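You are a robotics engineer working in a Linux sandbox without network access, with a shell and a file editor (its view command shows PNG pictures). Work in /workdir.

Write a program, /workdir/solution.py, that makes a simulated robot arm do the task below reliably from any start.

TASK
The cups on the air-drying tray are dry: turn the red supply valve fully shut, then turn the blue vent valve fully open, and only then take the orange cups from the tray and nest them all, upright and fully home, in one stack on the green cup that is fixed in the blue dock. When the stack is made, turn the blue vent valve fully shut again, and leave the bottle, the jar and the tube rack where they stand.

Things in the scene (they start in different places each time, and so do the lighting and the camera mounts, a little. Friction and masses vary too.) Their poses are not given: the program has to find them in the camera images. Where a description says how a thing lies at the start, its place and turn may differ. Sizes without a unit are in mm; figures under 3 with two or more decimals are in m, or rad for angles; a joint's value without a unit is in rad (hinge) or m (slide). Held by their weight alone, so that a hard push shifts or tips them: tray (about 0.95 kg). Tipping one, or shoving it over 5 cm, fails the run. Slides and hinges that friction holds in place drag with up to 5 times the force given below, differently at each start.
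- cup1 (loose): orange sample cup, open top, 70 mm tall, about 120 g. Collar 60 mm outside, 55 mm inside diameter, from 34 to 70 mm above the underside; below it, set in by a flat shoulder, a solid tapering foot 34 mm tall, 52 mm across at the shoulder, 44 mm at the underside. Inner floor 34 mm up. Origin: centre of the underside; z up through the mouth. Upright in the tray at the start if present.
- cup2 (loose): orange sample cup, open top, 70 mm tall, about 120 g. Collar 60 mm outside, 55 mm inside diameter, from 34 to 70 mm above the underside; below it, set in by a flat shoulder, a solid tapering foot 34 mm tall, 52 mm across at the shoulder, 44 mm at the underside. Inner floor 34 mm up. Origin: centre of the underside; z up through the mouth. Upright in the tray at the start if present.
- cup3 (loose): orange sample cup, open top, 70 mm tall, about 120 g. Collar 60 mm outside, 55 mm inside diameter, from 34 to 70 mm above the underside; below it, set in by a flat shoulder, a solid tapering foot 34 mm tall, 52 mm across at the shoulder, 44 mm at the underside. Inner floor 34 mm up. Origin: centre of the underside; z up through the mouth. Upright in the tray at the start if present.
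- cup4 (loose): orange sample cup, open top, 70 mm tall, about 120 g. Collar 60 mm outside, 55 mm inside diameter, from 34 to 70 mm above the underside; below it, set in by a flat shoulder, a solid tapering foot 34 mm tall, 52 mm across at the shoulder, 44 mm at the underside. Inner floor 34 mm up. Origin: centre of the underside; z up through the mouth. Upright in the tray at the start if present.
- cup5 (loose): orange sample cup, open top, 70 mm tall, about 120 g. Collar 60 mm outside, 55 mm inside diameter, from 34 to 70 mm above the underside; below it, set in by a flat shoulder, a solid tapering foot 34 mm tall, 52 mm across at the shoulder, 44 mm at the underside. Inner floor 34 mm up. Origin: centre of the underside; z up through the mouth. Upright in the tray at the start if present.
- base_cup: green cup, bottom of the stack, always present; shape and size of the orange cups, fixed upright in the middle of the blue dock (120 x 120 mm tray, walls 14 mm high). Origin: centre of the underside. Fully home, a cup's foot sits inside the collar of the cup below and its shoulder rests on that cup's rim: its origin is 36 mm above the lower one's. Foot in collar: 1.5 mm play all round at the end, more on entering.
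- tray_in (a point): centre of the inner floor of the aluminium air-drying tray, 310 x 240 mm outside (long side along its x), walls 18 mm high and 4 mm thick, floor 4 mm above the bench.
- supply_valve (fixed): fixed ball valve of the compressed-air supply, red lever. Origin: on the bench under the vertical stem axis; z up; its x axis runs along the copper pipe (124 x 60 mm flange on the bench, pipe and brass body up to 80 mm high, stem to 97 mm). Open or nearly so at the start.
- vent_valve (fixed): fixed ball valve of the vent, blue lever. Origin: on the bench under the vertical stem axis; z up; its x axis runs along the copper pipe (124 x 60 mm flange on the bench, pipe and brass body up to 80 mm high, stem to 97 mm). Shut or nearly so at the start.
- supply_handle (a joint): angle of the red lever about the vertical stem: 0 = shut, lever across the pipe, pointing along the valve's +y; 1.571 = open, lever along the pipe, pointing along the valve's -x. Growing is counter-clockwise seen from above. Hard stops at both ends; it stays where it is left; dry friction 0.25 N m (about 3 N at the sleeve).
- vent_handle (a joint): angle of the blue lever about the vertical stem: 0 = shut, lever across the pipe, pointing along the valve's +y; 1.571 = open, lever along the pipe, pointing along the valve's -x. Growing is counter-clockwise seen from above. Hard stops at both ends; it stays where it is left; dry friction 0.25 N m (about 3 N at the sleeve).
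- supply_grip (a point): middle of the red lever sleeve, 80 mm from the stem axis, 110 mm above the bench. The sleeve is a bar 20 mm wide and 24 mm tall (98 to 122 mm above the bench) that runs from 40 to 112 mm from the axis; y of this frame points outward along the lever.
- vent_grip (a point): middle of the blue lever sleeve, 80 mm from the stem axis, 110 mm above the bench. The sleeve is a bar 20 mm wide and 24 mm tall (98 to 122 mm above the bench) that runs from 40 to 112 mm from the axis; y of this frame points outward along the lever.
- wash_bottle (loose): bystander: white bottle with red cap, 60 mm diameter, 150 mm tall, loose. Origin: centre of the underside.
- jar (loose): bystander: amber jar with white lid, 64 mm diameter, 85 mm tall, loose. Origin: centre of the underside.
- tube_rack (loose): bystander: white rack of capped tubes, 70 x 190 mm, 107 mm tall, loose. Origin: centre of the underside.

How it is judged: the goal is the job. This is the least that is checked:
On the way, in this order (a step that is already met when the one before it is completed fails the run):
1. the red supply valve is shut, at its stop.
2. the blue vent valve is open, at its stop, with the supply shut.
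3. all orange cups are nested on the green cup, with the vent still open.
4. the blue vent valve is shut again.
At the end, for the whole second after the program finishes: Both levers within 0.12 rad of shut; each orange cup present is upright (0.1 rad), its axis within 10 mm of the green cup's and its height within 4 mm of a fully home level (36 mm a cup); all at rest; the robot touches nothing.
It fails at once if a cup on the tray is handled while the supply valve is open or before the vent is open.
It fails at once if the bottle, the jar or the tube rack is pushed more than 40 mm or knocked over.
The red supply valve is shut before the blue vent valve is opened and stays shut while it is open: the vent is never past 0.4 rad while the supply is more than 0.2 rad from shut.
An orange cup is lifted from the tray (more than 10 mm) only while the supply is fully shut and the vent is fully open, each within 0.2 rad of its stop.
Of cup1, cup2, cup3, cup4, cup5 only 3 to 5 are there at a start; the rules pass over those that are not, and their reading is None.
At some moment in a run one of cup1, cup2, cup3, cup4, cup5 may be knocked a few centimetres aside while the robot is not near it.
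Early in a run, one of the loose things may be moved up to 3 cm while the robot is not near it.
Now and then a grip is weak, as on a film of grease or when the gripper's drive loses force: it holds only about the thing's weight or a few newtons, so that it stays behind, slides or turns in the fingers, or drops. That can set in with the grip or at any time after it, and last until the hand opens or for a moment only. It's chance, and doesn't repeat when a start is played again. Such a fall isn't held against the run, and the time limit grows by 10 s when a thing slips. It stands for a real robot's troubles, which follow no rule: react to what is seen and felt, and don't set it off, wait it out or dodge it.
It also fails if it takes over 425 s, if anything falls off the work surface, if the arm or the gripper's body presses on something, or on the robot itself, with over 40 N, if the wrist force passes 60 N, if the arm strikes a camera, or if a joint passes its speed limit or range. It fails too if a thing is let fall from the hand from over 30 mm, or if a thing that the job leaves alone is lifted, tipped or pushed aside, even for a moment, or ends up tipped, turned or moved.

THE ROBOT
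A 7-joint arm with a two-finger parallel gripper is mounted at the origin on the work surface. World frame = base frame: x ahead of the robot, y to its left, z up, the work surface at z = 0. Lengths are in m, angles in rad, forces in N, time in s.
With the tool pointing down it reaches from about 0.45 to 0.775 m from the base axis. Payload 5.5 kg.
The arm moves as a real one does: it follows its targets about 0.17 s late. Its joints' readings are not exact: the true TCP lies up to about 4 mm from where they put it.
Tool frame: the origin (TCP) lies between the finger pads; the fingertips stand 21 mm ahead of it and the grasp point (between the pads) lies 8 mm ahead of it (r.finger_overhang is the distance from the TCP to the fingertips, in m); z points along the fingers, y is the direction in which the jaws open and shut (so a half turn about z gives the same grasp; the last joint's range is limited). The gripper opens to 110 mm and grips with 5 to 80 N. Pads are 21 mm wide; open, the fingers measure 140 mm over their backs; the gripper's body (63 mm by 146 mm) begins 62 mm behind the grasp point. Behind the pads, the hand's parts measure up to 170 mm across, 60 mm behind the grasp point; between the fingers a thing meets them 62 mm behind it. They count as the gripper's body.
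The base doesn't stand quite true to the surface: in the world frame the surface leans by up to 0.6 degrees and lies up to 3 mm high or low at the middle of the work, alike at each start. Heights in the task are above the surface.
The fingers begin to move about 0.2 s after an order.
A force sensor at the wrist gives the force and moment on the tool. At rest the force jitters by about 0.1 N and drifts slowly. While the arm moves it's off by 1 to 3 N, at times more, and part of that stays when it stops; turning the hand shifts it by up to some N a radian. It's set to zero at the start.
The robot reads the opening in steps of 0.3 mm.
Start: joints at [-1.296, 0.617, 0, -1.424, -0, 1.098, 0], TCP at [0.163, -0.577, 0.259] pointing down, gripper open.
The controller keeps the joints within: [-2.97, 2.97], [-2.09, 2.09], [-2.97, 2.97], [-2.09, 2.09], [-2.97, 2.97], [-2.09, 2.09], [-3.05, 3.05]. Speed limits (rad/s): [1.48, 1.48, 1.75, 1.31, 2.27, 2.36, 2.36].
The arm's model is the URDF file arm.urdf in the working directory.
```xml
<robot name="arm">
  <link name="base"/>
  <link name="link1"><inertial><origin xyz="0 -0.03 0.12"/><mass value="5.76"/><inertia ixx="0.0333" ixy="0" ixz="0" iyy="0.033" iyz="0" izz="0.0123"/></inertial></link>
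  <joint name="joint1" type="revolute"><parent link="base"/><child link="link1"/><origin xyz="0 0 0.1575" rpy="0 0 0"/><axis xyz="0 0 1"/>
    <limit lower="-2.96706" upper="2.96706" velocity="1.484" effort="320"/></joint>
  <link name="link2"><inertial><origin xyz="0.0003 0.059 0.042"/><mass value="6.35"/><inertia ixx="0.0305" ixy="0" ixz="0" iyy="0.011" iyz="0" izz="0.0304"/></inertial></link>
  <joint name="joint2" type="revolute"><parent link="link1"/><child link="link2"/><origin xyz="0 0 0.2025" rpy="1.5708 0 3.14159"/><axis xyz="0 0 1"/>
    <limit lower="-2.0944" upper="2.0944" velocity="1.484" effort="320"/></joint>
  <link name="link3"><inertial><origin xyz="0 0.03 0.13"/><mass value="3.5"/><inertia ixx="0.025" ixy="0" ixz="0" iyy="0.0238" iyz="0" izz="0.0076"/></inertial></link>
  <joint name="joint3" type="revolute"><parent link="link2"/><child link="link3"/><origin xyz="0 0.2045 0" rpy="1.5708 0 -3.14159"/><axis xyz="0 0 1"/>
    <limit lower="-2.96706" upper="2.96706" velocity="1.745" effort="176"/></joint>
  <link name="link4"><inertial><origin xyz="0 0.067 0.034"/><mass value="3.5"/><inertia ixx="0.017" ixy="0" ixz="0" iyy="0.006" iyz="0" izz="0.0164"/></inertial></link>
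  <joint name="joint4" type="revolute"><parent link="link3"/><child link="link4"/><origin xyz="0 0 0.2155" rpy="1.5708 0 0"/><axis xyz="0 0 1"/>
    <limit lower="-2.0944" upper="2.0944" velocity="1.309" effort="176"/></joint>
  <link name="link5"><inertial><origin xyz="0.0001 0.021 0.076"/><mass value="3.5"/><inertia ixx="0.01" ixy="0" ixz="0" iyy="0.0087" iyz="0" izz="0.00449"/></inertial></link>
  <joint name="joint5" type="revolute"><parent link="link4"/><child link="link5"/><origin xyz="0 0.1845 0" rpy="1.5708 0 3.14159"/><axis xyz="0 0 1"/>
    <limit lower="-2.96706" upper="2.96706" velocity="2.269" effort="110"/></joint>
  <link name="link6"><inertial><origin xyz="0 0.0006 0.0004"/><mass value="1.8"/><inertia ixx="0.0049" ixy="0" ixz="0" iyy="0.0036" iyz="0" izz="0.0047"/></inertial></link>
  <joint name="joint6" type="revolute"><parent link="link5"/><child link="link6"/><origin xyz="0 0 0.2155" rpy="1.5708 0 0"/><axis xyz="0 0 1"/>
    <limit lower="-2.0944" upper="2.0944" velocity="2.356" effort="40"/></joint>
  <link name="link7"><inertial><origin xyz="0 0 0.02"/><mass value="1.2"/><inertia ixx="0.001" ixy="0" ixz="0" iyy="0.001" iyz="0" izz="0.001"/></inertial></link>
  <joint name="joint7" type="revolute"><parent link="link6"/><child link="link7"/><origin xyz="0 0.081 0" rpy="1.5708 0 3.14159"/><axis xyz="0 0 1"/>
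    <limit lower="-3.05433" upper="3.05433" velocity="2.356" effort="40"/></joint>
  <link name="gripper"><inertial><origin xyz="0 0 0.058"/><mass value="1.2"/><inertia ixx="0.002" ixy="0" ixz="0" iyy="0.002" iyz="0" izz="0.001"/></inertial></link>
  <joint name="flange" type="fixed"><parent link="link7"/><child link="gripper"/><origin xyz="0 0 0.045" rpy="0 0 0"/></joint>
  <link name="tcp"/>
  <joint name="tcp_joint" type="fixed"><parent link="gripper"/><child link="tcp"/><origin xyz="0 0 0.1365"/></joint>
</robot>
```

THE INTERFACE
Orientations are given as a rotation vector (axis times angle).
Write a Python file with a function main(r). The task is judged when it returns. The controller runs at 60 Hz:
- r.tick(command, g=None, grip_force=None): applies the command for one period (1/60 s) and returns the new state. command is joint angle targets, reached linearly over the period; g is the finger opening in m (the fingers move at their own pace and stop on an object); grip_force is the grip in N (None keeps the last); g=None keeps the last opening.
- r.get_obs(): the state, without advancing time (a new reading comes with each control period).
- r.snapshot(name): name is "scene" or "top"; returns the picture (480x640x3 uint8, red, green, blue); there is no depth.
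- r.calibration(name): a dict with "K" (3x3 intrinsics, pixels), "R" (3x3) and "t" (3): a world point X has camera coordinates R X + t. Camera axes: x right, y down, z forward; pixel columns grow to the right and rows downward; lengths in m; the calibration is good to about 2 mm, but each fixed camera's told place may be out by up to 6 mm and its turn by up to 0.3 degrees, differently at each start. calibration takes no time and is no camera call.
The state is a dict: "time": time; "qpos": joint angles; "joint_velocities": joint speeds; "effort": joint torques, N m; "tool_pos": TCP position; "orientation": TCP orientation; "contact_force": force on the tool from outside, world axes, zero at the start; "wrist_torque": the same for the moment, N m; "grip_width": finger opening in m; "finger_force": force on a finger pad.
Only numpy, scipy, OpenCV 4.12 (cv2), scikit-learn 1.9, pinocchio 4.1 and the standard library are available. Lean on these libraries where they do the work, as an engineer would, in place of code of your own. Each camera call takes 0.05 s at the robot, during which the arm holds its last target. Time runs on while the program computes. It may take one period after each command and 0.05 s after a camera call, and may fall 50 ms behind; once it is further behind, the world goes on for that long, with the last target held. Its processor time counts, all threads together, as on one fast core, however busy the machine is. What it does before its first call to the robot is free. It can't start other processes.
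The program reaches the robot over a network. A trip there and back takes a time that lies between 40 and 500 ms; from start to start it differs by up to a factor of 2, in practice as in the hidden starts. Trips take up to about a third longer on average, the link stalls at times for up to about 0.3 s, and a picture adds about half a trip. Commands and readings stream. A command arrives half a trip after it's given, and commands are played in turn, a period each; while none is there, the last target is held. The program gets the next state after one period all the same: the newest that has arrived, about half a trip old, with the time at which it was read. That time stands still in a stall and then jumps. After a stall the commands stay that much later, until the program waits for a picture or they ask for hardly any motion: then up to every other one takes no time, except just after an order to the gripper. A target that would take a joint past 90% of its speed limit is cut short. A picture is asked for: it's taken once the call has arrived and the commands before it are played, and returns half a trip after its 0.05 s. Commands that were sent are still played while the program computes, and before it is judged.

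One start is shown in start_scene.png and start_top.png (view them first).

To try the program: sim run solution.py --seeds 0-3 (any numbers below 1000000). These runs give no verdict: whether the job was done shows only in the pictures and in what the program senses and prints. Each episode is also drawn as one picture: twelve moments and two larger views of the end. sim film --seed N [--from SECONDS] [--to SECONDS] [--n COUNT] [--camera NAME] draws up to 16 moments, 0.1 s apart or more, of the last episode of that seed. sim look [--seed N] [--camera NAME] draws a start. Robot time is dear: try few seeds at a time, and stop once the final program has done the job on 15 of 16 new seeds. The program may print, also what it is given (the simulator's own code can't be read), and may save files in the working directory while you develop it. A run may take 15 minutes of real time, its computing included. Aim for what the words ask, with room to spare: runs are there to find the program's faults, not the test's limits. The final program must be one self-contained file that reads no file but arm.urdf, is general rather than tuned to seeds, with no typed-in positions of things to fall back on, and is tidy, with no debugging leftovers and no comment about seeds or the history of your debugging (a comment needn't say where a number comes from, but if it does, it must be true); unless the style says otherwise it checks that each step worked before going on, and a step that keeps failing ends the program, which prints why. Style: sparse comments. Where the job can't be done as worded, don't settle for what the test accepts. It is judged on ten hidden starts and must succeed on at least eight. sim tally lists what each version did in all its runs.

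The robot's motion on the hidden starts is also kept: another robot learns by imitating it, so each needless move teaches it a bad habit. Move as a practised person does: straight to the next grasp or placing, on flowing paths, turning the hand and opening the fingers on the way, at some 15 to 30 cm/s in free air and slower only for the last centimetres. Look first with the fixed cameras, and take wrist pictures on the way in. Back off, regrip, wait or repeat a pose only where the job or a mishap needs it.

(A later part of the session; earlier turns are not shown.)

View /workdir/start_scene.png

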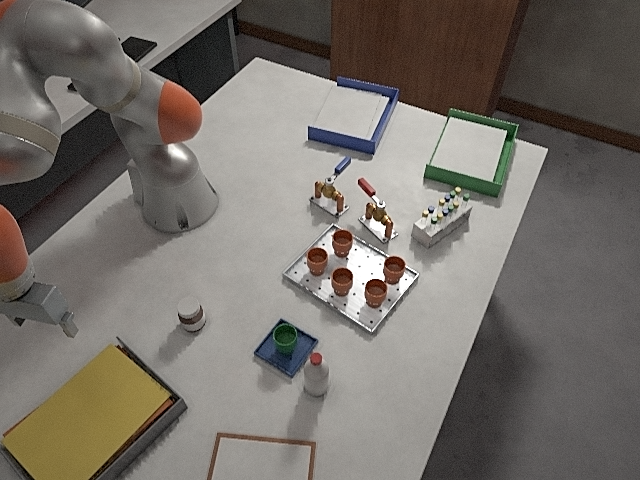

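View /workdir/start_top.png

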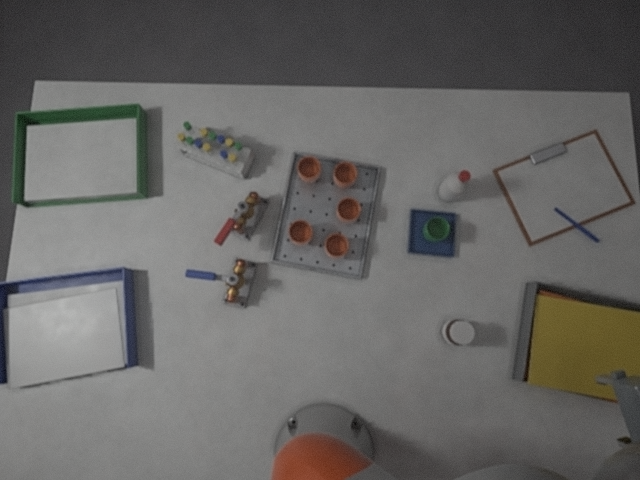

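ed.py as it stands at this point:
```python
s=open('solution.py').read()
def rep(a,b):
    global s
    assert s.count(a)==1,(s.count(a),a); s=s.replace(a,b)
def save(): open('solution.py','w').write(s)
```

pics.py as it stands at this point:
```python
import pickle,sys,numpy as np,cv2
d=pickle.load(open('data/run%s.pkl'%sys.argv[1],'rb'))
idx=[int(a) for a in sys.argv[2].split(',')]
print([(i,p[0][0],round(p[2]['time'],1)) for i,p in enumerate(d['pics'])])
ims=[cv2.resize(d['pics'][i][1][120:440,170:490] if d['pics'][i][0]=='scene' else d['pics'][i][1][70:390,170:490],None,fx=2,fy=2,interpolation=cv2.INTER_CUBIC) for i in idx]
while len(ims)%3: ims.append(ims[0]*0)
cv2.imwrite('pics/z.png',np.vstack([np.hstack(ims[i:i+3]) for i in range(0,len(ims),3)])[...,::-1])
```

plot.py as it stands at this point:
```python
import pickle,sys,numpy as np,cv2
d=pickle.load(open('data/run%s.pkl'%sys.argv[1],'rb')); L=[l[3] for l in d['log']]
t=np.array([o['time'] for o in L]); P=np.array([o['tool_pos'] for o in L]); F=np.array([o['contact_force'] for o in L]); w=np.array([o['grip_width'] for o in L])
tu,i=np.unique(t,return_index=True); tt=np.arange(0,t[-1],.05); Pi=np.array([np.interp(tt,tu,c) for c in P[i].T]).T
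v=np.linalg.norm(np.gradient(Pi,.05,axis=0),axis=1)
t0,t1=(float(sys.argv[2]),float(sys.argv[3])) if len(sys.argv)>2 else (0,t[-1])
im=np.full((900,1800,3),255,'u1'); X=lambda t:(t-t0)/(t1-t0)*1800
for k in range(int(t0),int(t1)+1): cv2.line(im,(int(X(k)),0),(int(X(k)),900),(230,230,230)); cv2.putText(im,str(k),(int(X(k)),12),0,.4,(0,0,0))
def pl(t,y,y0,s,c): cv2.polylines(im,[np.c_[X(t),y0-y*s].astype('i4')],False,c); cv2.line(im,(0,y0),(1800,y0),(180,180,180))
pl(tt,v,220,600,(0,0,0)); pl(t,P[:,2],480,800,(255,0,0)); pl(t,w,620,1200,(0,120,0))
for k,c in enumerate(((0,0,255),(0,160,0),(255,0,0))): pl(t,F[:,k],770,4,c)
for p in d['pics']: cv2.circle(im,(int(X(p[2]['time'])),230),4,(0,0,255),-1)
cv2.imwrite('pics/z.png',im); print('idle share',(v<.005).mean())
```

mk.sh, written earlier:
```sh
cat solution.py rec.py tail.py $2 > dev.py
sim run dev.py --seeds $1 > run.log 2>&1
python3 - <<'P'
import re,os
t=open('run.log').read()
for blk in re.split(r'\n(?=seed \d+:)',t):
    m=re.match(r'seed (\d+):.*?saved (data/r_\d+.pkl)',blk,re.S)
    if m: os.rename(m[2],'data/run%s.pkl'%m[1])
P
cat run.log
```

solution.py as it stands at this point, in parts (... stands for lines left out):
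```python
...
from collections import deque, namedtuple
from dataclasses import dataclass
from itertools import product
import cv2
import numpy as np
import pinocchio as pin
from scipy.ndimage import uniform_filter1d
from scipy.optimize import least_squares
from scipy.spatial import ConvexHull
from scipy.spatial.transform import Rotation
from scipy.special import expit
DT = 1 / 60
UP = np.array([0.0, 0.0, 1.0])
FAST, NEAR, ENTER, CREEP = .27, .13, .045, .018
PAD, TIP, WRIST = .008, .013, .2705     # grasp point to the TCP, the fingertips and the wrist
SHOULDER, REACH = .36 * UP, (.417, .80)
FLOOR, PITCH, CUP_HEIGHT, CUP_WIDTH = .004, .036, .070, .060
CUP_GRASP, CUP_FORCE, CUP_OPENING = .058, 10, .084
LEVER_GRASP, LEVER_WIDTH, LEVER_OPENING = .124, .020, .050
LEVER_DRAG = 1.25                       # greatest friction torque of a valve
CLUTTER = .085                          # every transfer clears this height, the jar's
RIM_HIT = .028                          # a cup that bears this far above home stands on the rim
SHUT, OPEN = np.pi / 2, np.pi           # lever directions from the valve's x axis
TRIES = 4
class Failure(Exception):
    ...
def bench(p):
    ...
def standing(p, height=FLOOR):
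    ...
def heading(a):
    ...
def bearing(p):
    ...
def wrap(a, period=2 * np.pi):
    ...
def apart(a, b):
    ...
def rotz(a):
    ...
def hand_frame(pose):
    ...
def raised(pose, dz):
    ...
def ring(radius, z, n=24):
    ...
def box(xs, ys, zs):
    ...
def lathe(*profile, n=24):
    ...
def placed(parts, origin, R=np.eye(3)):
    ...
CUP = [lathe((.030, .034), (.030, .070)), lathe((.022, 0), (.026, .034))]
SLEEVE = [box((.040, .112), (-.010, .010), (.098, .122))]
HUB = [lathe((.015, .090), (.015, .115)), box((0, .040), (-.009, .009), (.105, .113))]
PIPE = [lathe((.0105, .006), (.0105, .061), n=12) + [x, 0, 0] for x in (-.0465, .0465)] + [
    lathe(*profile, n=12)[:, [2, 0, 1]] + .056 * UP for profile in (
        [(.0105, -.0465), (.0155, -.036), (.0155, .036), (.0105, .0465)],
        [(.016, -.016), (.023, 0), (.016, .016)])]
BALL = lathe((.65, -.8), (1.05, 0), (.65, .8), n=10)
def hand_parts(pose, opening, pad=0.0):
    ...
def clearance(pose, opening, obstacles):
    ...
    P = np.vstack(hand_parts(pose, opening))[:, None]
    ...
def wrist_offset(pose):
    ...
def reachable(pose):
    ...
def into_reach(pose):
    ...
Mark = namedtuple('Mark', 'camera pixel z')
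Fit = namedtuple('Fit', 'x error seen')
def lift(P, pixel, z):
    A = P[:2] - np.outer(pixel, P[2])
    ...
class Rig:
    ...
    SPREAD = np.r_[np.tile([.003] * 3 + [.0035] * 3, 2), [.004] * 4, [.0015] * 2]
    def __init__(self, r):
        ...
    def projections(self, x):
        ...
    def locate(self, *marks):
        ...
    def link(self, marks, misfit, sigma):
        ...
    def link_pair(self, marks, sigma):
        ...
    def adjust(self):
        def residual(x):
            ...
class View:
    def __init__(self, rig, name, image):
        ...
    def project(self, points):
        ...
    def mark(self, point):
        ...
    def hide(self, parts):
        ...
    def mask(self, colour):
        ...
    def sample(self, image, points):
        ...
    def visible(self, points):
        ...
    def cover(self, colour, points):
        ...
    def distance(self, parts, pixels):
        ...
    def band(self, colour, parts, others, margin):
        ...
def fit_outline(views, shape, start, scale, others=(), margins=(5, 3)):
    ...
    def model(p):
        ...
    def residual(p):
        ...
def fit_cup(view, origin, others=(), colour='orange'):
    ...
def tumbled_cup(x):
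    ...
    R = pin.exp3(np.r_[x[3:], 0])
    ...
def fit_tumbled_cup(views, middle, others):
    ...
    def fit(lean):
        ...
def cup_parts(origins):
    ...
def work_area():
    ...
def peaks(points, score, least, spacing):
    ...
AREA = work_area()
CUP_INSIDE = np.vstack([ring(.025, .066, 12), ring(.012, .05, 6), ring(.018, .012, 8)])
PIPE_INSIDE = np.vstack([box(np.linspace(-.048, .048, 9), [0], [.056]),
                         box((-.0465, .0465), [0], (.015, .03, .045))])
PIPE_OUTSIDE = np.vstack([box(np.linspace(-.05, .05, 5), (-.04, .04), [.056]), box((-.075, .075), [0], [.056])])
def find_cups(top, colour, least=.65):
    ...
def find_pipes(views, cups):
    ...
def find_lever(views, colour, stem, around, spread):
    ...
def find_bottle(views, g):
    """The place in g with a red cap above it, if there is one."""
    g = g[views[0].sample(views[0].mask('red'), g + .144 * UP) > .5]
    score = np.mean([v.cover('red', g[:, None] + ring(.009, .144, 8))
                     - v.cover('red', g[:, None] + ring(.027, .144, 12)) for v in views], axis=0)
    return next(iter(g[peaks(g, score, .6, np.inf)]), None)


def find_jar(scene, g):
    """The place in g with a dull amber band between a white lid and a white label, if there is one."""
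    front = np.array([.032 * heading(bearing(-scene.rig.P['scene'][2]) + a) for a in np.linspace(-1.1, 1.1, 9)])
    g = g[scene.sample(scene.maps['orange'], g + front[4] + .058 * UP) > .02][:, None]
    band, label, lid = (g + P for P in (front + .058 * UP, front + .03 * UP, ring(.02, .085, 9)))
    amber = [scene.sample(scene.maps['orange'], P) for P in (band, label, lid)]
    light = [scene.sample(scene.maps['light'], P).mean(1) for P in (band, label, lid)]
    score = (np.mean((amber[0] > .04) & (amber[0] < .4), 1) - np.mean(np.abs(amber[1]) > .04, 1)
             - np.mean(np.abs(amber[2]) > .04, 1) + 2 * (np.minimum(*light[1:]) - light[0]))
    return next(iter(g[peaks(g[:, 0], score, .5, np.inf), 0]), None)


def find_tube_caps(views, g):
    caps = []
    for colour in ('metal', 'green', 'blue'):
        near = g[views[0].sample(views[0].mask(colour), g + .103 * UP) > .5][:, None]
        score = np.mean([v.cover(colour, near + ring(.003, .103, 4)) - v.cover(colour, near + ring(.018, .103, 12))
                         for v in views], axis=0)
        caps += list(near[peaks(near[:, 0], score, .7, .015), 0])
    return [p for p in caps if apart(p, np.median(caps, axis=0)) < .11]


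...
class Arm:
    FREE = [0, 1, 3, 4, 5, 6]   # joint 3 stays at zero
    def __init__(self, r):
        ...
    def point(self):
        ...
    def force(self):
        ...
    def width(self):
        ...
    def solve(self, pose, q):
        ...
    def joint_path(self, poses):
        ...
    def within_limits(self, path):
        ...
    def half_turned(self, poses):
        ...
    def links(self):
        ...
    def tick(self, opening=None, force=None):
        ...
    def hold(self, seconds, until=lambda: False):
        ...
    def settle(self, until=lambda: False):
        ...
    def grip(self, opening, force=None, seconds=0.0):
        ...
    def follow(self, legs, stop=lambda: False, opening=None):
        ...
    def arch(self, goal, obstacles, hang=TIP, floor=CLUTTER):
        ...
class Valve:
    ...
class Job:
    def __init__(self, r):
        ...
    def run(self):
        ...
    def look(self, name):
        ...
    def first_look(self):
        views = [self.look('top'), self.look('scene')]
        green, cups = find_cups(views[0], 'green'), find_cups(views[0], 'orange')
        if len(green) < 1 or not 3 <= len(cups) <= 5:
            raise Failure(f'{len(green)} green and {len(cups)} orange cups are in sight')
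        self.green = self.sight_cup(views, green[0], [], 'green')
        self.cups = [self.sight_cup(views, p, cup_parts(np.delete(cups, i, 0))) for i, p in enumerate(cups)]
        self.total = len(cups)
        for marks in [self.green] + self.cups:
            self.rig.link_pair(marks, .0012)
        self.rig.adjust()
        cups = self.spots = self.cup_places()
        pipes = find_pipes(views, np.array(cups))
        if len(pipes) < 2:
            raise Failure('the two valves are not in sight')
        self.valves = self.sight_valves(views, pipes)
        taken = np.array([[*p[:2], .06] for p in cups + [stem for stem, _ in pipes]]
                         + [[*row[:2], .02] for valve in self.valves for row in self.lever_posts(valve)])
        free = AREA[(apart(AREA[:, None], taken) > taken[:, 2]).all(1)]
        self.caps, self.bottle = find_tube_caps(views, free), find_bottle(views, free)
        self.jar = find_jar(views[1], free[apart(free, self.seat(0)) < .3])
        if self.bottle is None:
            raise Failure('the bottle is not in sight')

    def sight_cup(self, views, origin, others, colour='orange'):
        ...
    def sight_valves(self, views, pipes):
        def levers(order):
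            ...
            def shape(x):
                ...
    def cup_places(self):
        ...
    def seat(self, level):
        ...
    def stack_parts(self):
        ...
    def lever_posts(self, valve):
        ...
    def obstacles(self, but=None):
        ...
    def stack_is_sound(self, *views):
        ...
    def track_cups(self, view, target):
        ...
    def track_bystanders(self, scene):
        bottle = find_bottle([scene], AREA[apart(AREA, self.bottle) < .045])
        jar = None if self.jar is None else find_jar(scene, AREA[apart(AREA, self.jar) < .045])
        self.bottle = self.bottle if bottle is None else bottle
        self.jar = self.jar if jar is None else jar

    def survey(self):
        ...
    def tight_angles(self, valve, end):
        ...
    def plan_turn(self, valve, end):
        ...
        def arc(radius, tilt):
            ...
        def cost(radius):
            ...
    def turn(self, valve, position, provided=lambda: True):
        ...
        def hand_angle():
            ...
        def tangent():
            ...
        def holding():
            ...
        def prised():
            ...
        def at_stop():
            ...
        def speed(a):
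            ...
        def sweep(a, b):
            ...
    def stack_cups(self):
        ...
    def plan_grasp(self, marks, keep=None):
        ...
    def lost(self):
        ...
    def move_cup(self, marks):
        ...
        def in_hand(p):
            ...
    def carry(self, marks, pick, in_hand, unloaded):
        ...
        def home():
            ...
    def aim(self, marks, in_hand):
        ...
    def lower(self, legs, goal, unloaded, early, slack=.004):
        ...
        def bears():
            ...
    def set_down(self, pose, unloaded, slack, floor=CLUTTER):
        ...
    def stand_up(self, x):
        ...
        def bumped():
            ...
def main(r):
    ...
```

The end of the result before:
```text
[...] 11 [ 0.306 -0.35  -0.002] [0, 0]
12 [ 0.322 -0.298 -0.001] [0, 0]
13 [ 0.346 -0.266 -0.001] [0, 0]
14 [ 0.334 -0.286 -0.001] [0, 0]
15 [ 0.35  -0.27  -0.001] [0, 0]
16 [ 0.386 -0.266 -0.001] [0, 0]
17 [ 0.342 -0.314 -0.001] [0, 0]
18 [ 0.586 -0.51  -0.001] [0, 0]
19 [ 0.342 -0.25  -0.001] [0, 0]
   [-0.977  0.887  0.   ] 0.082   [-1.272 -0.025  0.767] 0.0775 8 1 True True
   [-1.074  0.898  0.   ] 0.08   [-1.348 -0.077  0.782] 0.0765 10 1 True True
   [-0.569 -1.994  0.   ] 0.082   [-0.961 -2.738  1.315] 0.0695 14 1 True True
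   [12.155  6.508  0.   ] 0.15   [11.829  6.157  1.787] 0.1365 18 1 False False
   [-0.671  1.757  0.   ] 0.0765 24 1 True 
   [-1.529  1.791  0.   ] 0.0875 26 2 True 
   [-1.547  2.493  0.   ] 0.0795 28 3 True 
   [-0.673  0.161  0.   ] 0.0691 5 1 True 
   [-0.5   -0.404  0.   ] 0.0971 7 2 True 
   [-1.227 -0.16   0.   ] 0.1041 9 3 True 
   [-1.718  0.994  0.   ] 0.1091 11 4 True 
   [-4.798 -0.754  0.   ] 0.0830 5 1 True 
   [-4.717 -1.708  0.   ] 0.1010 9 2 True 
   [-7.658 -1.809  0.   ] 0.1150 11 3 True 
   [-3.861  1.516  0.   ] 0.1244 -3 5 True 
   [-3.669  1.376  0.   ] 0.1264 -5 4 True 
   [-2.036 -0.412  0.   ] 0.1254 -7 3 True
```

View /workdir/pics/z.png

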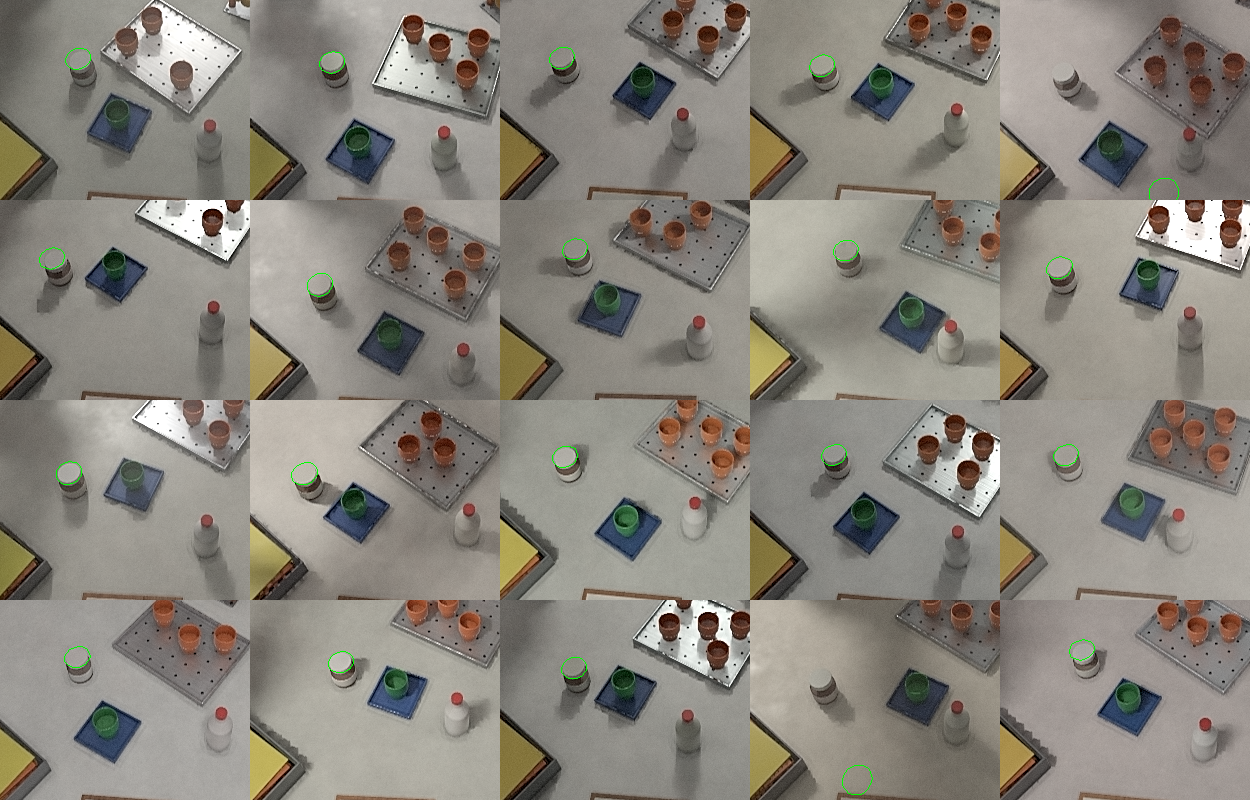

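```bash
cd /workdir; python3 - <<'E'
from ed import *
a=s.index("def find_jar"); b=s.index("def find_tube_caps")
rep(s[a:b],'''def find_jar(views, g):
    """The place in g with a dull amber band between a white lid and a white label, if there is one."""
    score = np.zeros(len(g))
    for view in views:
        eye = np.linalg.solve(view.rig.P[view.name][:, :3], -view.rig.P[view.name][:, 3])
        front = np.array([.032 * heading(bearing(eye - g.mean(0)) + a) for a in np.linspace(-1.1, 1.1, 9)])
        zones = [g[:, None] + P for P in (front + .06 * UP, front + .03 * UP, ring(.02, .085, 9))]
        band, label, lid = (view.sample(view.maps['orange'], P) for P in zones)
        dark, *pale = (view.sample(view.maps['light'], P).mean(1) for P in zones)
        score += (np.mean((band > .04) & (band < .4), 1) - np.mean(np.abs([label, lid]) > .05, 2).sum(0)
                  + 2 * (np.minimum(*pale) - dark)) / len(views)
    return next(iter(g[peaks(g, score, .4, np.inf)]), None)


''')
rep("find_jar(views[1], free[apart(free, self.seat(0)) < .3])","find_jar(views, free[apart(free, self.seat(0)) < .25])")
rep("find_jar(scene, AREA","find_jar([scene], AREA")
save()
E
OMP_NUM_THREADS=1 python3 t3.py | head -20; sed -i 's/^VERBOSE=1/VERBOSE=0/' tail.py; cat >> tail.py <<'E'
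_link=Rig.link
def link(s,marks,misfit,sigma):
    if sigma!=.0012: print('   link %.1f misfit'%(sigma*1e3),np.round(1e3*misfit(*(s.locate(m) for m in marks)),1))
    _link(s,marks,misfit,sigma)
Rig.link=link
Rig.adjust=_adj
E
bash mk.sh 6-13
```

```text
0 [ 0.35  -0.286 -0.001] [0, 0]
1 [ 0.354 -0.27  -0.001] [0, 0]
2 [ 0.314 -0.31  -0.002] [0, 0]
3 [ 0.346 -0.322 -0.001] [-1, -1]
4 [ 0.674 -0.47  -0.001] [0, 0]
5 [ 0.302 -0.31  -0.002] [0, 0]
6 [ 0.362 -0.346 -0.002] [0, 0]
7 [ 0.318 -0.266 -0.001] [0, 0]
8 [ 0.366 -0.246 -0.001] [0, 0]
9 [ 0.33  -0.298 -0.001] [0, 0]
10 [ 0.362 -0.318 -0.001] [0, 0]
11 [ 0.302 -0.346 -0.002] [0, 0]
12 [ 0.318 -0.294 -0.001] [0, 0]
13 [ 0.342 -0.258 -0.001] [0, 0]
14 [ 0.33  -0.286 -0.001] [0, 0]
15 [ 0.346 -0.27  -0.001] [0, 0]
16 [ 0.378 -0.262 -0.001] [0, 0]
17 [ 0.334 -0.31  -0.001] [0, 0]
18 None [0, 0]
19 None [0, 0]
seed 6: ran (81.27 s, 2.31 s of it while the program computed)
  peaks (forces smoothed over 0.04 s; joint_speed as a share of its limit): {'wrist_N': 48.83, 'joint_speed': 0.67}
  printed:
    supply valve at its stop, -0.01 rad from where it was expected
       link 3.0 misfit 0.8
    vent valve at its stop, -0.00 rad from where it was expected
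       link 3.0 misfit 0.8
       link 1.0 misfit 0.7
       link 0.8 misfit [-0.9  4.1]
      lower t=25.2 touch 0.8  F end [ 1.8 -0.4  9.5] max [1.8 0.6 9.5] w 61.5 yaw 2.03 trip 0.45
    cup 1 of 5 is nested
    cup 2: the cups are not where they were expected
       link 1.0 misfit 4.0
      lower t=41.0 touch 0.4  F end [-5.  -2.5 10.4] max [ 5.   2.5 10.4] w 60.1 yaw 3.09 trip 0.48
    cup 2 of 5 is nested
       link 1.0 misfit 0.8
      lower t=50.8 touch -3.4  F end [0.3 1.2 5.1] max [1.  1.2 5.1] w 61.2 yaw 2.04 trip 0.45
    cup 3 of 5 is nested
       link 1.0 misfit 1.3
      lower t=59.5 touch 0.8  F end [-0.1  1.6  5.7] max [1.3 1.6 5.7] w 60.7 yaw 2.04 trip 0.47
    cup 4 of 5 is nested
       link 1.0 misfit 0.8
      lower t=68.7 touch 0.1  F end [0.1 1.2 9.1] max [1.2 1.2 9.1] w 61.2 yaw 2.04 trip 0.47
    cup 5 of 5 is nested
    vent valve at its stop, -0.04 rad from where it was expected
       link 3.0 misfit 2.5
    done
    saved data/r_1799217562445642137.pkl
seed 7: ran (51.48 s, 0.9 s of it while the program computed)
  peaks (forces smoothed over 0.04 s; joint_speed as a share of its limit): {'wrist_N': 40.02, 'joint_speed': 0.67}
  printed:
    supply valve at its stop, -0.02 rad from where it was expected
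       link 3.0 misfit 0.8
    vent valve at its stop, -0.01 rad from where it was expected
       link 3.0 misfit 0.9
       link 1.0 misfit -0.2
       link 0.8 misfit [-1.8  1.3]
      lower t=24.5 touch 0.6  F end [-7.3 -9.1  7.5] max [7.3 9.9 7.5] w 61.5 yaw 2.02 trip 0.39
    cup 1 of 3 is nested
       link 1.0 misfit 2.1
      lower t=32.5 touch 0.6  F end [ 2.9  0.8 15.7] max [ 2.9  1.3 15.7] w 61.5 yaw 2.02 trip 0.42
    cup 2 of 3 is nested
       link 1.0 misfit 0.4
      lower t=41.5 touch 0.7  F end [ 1.7  1.7 10.5] max [ 2.   1.9 10.5] w 60.4 yaw 2.02 trip 0.44
    cup 3 of 3 is nested
    vent valve at its stop, -0.00 rad from where it was expected
       link 3.0 misfit 0.8
    done
    saved data/r_1799217462088072118.pkl
seed 8: ran (56.11 s, 0.85 s of it while the program computed)
  peaks (forces smoothed over 0.04 s; joint_speed as a share of its limit): {'wrist_N': 40.05, 'joint_speed': 0.67}
  printed:
    supply valve at its stop, +0.05 rad from where it was expected
       link 3.0 misfit 0.8
    vent valve at its stop, +0.01 rad from where it was expected
       link 3.0 misfit 0.8
       link 1.0 misfit -0.3
       link 0.8 misfit [-2.2  2.8]
      lower t=22.1 touch 0.4  F end [ 3.   1.6 13.2] max [ 3.   1.6 13.2] w 60.9 yaw 2.08 trip 0.29
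    cup 1 of 4 is nested
       link 1.0 misfit 0.7
      lower t=29.6 touch 0.7  F end [0.6 0.5 9.4] max [1.  1.2 9.4] w 60.9 yaw 2.08 trip 0.27
    cup 2 of 4 is nested
       link 1.0 misfit 0.1
      lower t=37.8 touch 0.3  F end [1.  1.2 5.7] max [1.9 1.2 5.7] w 61.5 yaw 2.08 trip 0.27
    cup 3 of 4 is nested
       link 1.0 misfit 0.1
      lower t=46.3 touch 0.6  F end [ 0.1  1.  11.6] max [ 0.9  1.8 11.6] w 61.2 yaw 2.08 trip 0.29
    cup 4 of 4 is nested
    vent valve at its stop, +0.02 rad from where it was expected
       link 3.0 misfit 1.2
    done
    saved data/r_1799217487741037954.pkl
seed 9: ran (56.86 s, 0.88 s of it while the program computed)
  peaks (forces smoothed over 0.04 s; joint_speed as a share of its limit): {'wrist_N': 39.64, 'joint_speed': 0.67}
  printed:
    supply valve at its stop, +0.05 rad from where it was expected
       link 3.0 misfit 0.9
    vent valve at its stop, +0.07 rad from where it was expected
       link 3.0 misfit 2.7
       link 1.0 misfit -3.2
       link 0.8 misfit [1.  1.1]
      lower t=23.7 touch 0.0  F end [ 3.3  1.5 15.4] max [ 3.3  1.5 15.4] w 59.8 yaw 2.02 trip 0.31
    cup 1 of 4 is nested
       link 1.0 misfit -0.5
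      lower t=31.3 touch 0.2  F end [ 2.4  2.3 16.1] max [ 2.4  2.3 16.1] w 61.2 yaw 2.02 trip 0.32
    cup 2 of 4 is nested
       link 1.0 misfit -0.5
      lower t=39.0 touch 0.6  F end [ 0.8  1.8 10.6] max [ 1.5  1.8 10.6] w 60.1 yaw 2.02 trip 0.33
    cup 3 of 4 is nested
       link 1.0 misfit -0.6
      lower t=47.1 touch 0.4  F end [-0.   1.3 10.6] max [ 1.6  1.4 10.6] w 61.5 yaw 2.02 trip 0.32
    cup 4 of 4 is nested
    vent valve at its stop, -0.01 rad from where it was expected
       link 3.0 misfit 0.8
    done
    saved data/r_1799217485844399404.pkl
seed 10: ran (56.28 s, 0.85 s of it while the program computed)
  peaks (forces smoothed over 0.04 s; joint_speed as a share of its limit): {'wrist_N': 36.57, 'joint_speed': 0.68}
  printed:
    supply valve at its stop, +0.03 rad from where it was expected
       link 3.0 misfit 1.1
    vent valve at its stop, -0.00 rad from where it was expected
       link 3.0 misfit 0.8
       link 1.0 misfit 2.4
       link 0.8 misfit [ 1.1 -0.4]
      lower t=22.3 touch 0.8  F end [ 7.2  0.4 12.6] max [ 7.2  2.5 12.6] w 60.7 yaw 5.15 trip 0.30
    cup 1 of 4 is nested
       link 1.0 misfit 0.3
      lower t=30.1 touch 0.4  F end [-1.7 -2.  16.7] max [ 1.7  2.  16.7] w 60.7 yaw 5.15 trip 0.33
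    cup 2 of 4 is nested
       link 1.0 misfit 0.8
      lower t=38.5 touch 0.3  F end [-0.7 -1.9 18. ] max [ 2.1  1.9 18. ] w 59.8 yaw 5.15 trip 0.33
    cup 3 of 4 is nested
       link 1.0 misfit -0.1
      lower t=46.9 touch 0.6  F end [ 0.1 -1.4 14.4] max [ 1.2  2.7 14.4] w 60.7 yaw 5.15 trip 0.32
    cup 4 of 4 is nested
    vent valve at its stop, +0.02 rad from where it was expected
       link 3.0 misfit 2.3
    done
    saved data/r_1799217582107122464.pkl
seed 11: ran (51.28 s, 0.67 s of it while the program computed)
  peaks (forces smoothed over 0.04 s; joint_speed as a share of its limit): {'wrist_N': 36.95, 'joint_speed': 0.67}
  printed:
    supply valve at its stop, -0.07 rad from where it was expected
       link 3.0 misfit 2.9
    vent valve at its stop, -0.05 rad from where it was expected
       link 3.0 misfit 0.8
       link 1.0 misfit 5.7
       link 0.8 misfit [-2.8  2.5]
      lower t=24.3 touch 0.7  F end [ 1.6  2.2 11.5] max [ 1.6  2.2 11.5] w 61.5 yaw 1.36 trip 0.33
    cup 1 of 3 is nested
       link 1.0 misfit 4.5
      lower t=32.0 touch 0.6  F end [ 3.3  2.  19.4] max [ 3.3  2.  19.4] w 61.5 yaw 2.06 trip 0.33
    cup 2 of 3 is nested
       link 1.0 misfit 2.1
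      lower t=40.2 touch 0.6  F end [ 0.9  1.4 14.5] max [ 1.9  1.7 14.5] w 60.4 yaw 2.06 trip 0.36
    cup 3 of 3 is nested
    vent valve at its stop, -0.05 rad from where it was expected
       link 3.0 misfit 2.7
    done
    saved data/r_1799217583960961734.pkl
seed 12: ran (73.97 s, 0.93 s of it while the program computed)
  peaks (forces smoothed over 0.04 s; joint_speed as a share of its limit): {'wrist_N': 39.56, 'joint_speed': 0.68}
  printed:
    supply valve at its stop, +0.04 rad from where it was expected
       link 3.0 misfit 1.1
    vent valve at its stop, +0.04 rad from where it was expected
       link 3.0 misfit 2.3
       link 1.0 misfit 1.3
       link 0.8 misfit [-4.1  2.7]
      lower t=25.5 touch 0.3  F end [-5.9 -3.3 20.7] max [ 5.9  3.3 20.7] w 60.9 yaw 5.18 trip 0.42
    cup 1 of 5 is nested
       link 1.0 misfit 0.9
      lower t=34.5 touch 1.0  F end [-1.1 -1.  12.6] max [ 1.1  3.  12.6] w 60.9 yaw 5.19 trip 0.47
    cup 2 of 5 is nested
       link 1.0 misfit 2.3
      lower t=44.4 touch 0.7  F end [ 0.5  1.3 12.9] max [ 1.   2.3 12.9] w 60.9 yaw 2.22 trip 0.46
    cup 3 of 5 is nested
       link 1.0 misfit -0.7
      lower t=53.6 touch 0.4  F end [1.1 0.2 9.9] max [1.6 1.  9.9] w 60.1 yaw 2.04 trip 0.46
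    cup 4 of 5 is nested
       link 1.0 misfit 0.0
      lower t=62.9 touch 1.0  F end [ 0.4  0.6 10.4] max [ 1.4  2.1 10.4] w 60.9 yaw 2.04 trip 0.47
    cup 5 of 5 is nested
    vent valve at its stop, +0.01 rad from where it was expected
       link 3.0 misfit 1.1
    done
    saved data/r_1799217657594492350.pkl
seed 13: ran (57.64 s, 0.72 s of it while the program computed)
  peaks (forces smoothed over 0.04 s; joint_speed as a share of its limit): {'wrist_N': 41.74, 'joint_speed': 0.65}
  printed:
    supply valve at its stop, +0.03 rad from where it was expected
       link 3.0 misfit 1.4
    vent valve at its stop, +0.04 rad from where it was expected
       link 3.0 misfit 1.2
       link 1.0 misfit -1.2
       link 0.8 misfit [-1.4  0.6]
      lower t=23.5 touch 0.7  F end [ 3.4  0.7 12.2] max [ 3.4  1.  12.2] w 61.2 yaw 2.07 trip 0.30
    cup 1 of 4 is nested
       link 1.0 misfit 0.4
      lower t=31.3 touch 0.9  F end [ 1.3  1.5 14.1] max [ 1.3  2.1 14.1] w 61.2 yaw 2.07 trip 0.32
    cup 2 of 4 is nested
       link 1.0 misfit -0.8
      lower t=39.6 touch 0.8  F end [ 1.4  1.1 14.2] max [ 1.4  2.  14.2] w 61.2 yaw 2.07 trip 0.32
    cup 3 of 4 is nested
       link 1.0 misfit 0.4
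      lower t=48.0 touch 1.0  F end [ 0.1  1.2 11.5] max [ 1.6  2.4 11.5] w 60.9 yaw 2.07 trip 0.31
    cup 4 of 4 is nested
    vent valve at its stop, +0.02 rad from where it was expected
       link 3.0 misfit 0.9
    done
    saved data/r_1799217678331333270.pkl
seed 6 drawn, picture: /workdir/pics/film_38_6.png
seed 7 drawn, picture: /workdir/pics/film_38_7.png
seed 8 drawn, picture: /workdir/pics/film_38_8.png
seed 9 drawn, picture: /workdir/pics/film_38_9.png
seed 10 drawn, picture: /workdir/pics/film_38_10.png
seed 11 drawn, picture: /workdir/pics/film_38_11.png
seed 12 drawn, picture: /workdir/pics/film_38_12.png
seed 13 drawn, picture: /workdir/pics/film_38_13.png
8 run
```

```bash
cd /workdir; python3 pics.py 6 1,2,5,7,8,9; cp pics/z.png pics/z2.png; python3 plot.py 6 0 42
```

View /workdir/pics/z2.png

View /workdir/pics/z.png

```text
[(0, 't', 0.4), (1, 's', 1.4), (2, 's', 18.1), (3, 's', 20.1), (4, 's', 23.0), (5, 's', 27.7), (6, 't', 30.6), (7, 's', 31.3), (8, 's', 35.2), (9, 's', 37.4), (10, 's', 43.6), (11, 's', 45.8), (12, 's', 53.6), (13, 's', 55.7), (14, 's', 62.5), (15, 's', 64.6), (16, 's', 73.4), (17, 's', 78.7), (18, 't', 79.4)]
idle share 0.23141025641025642
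```

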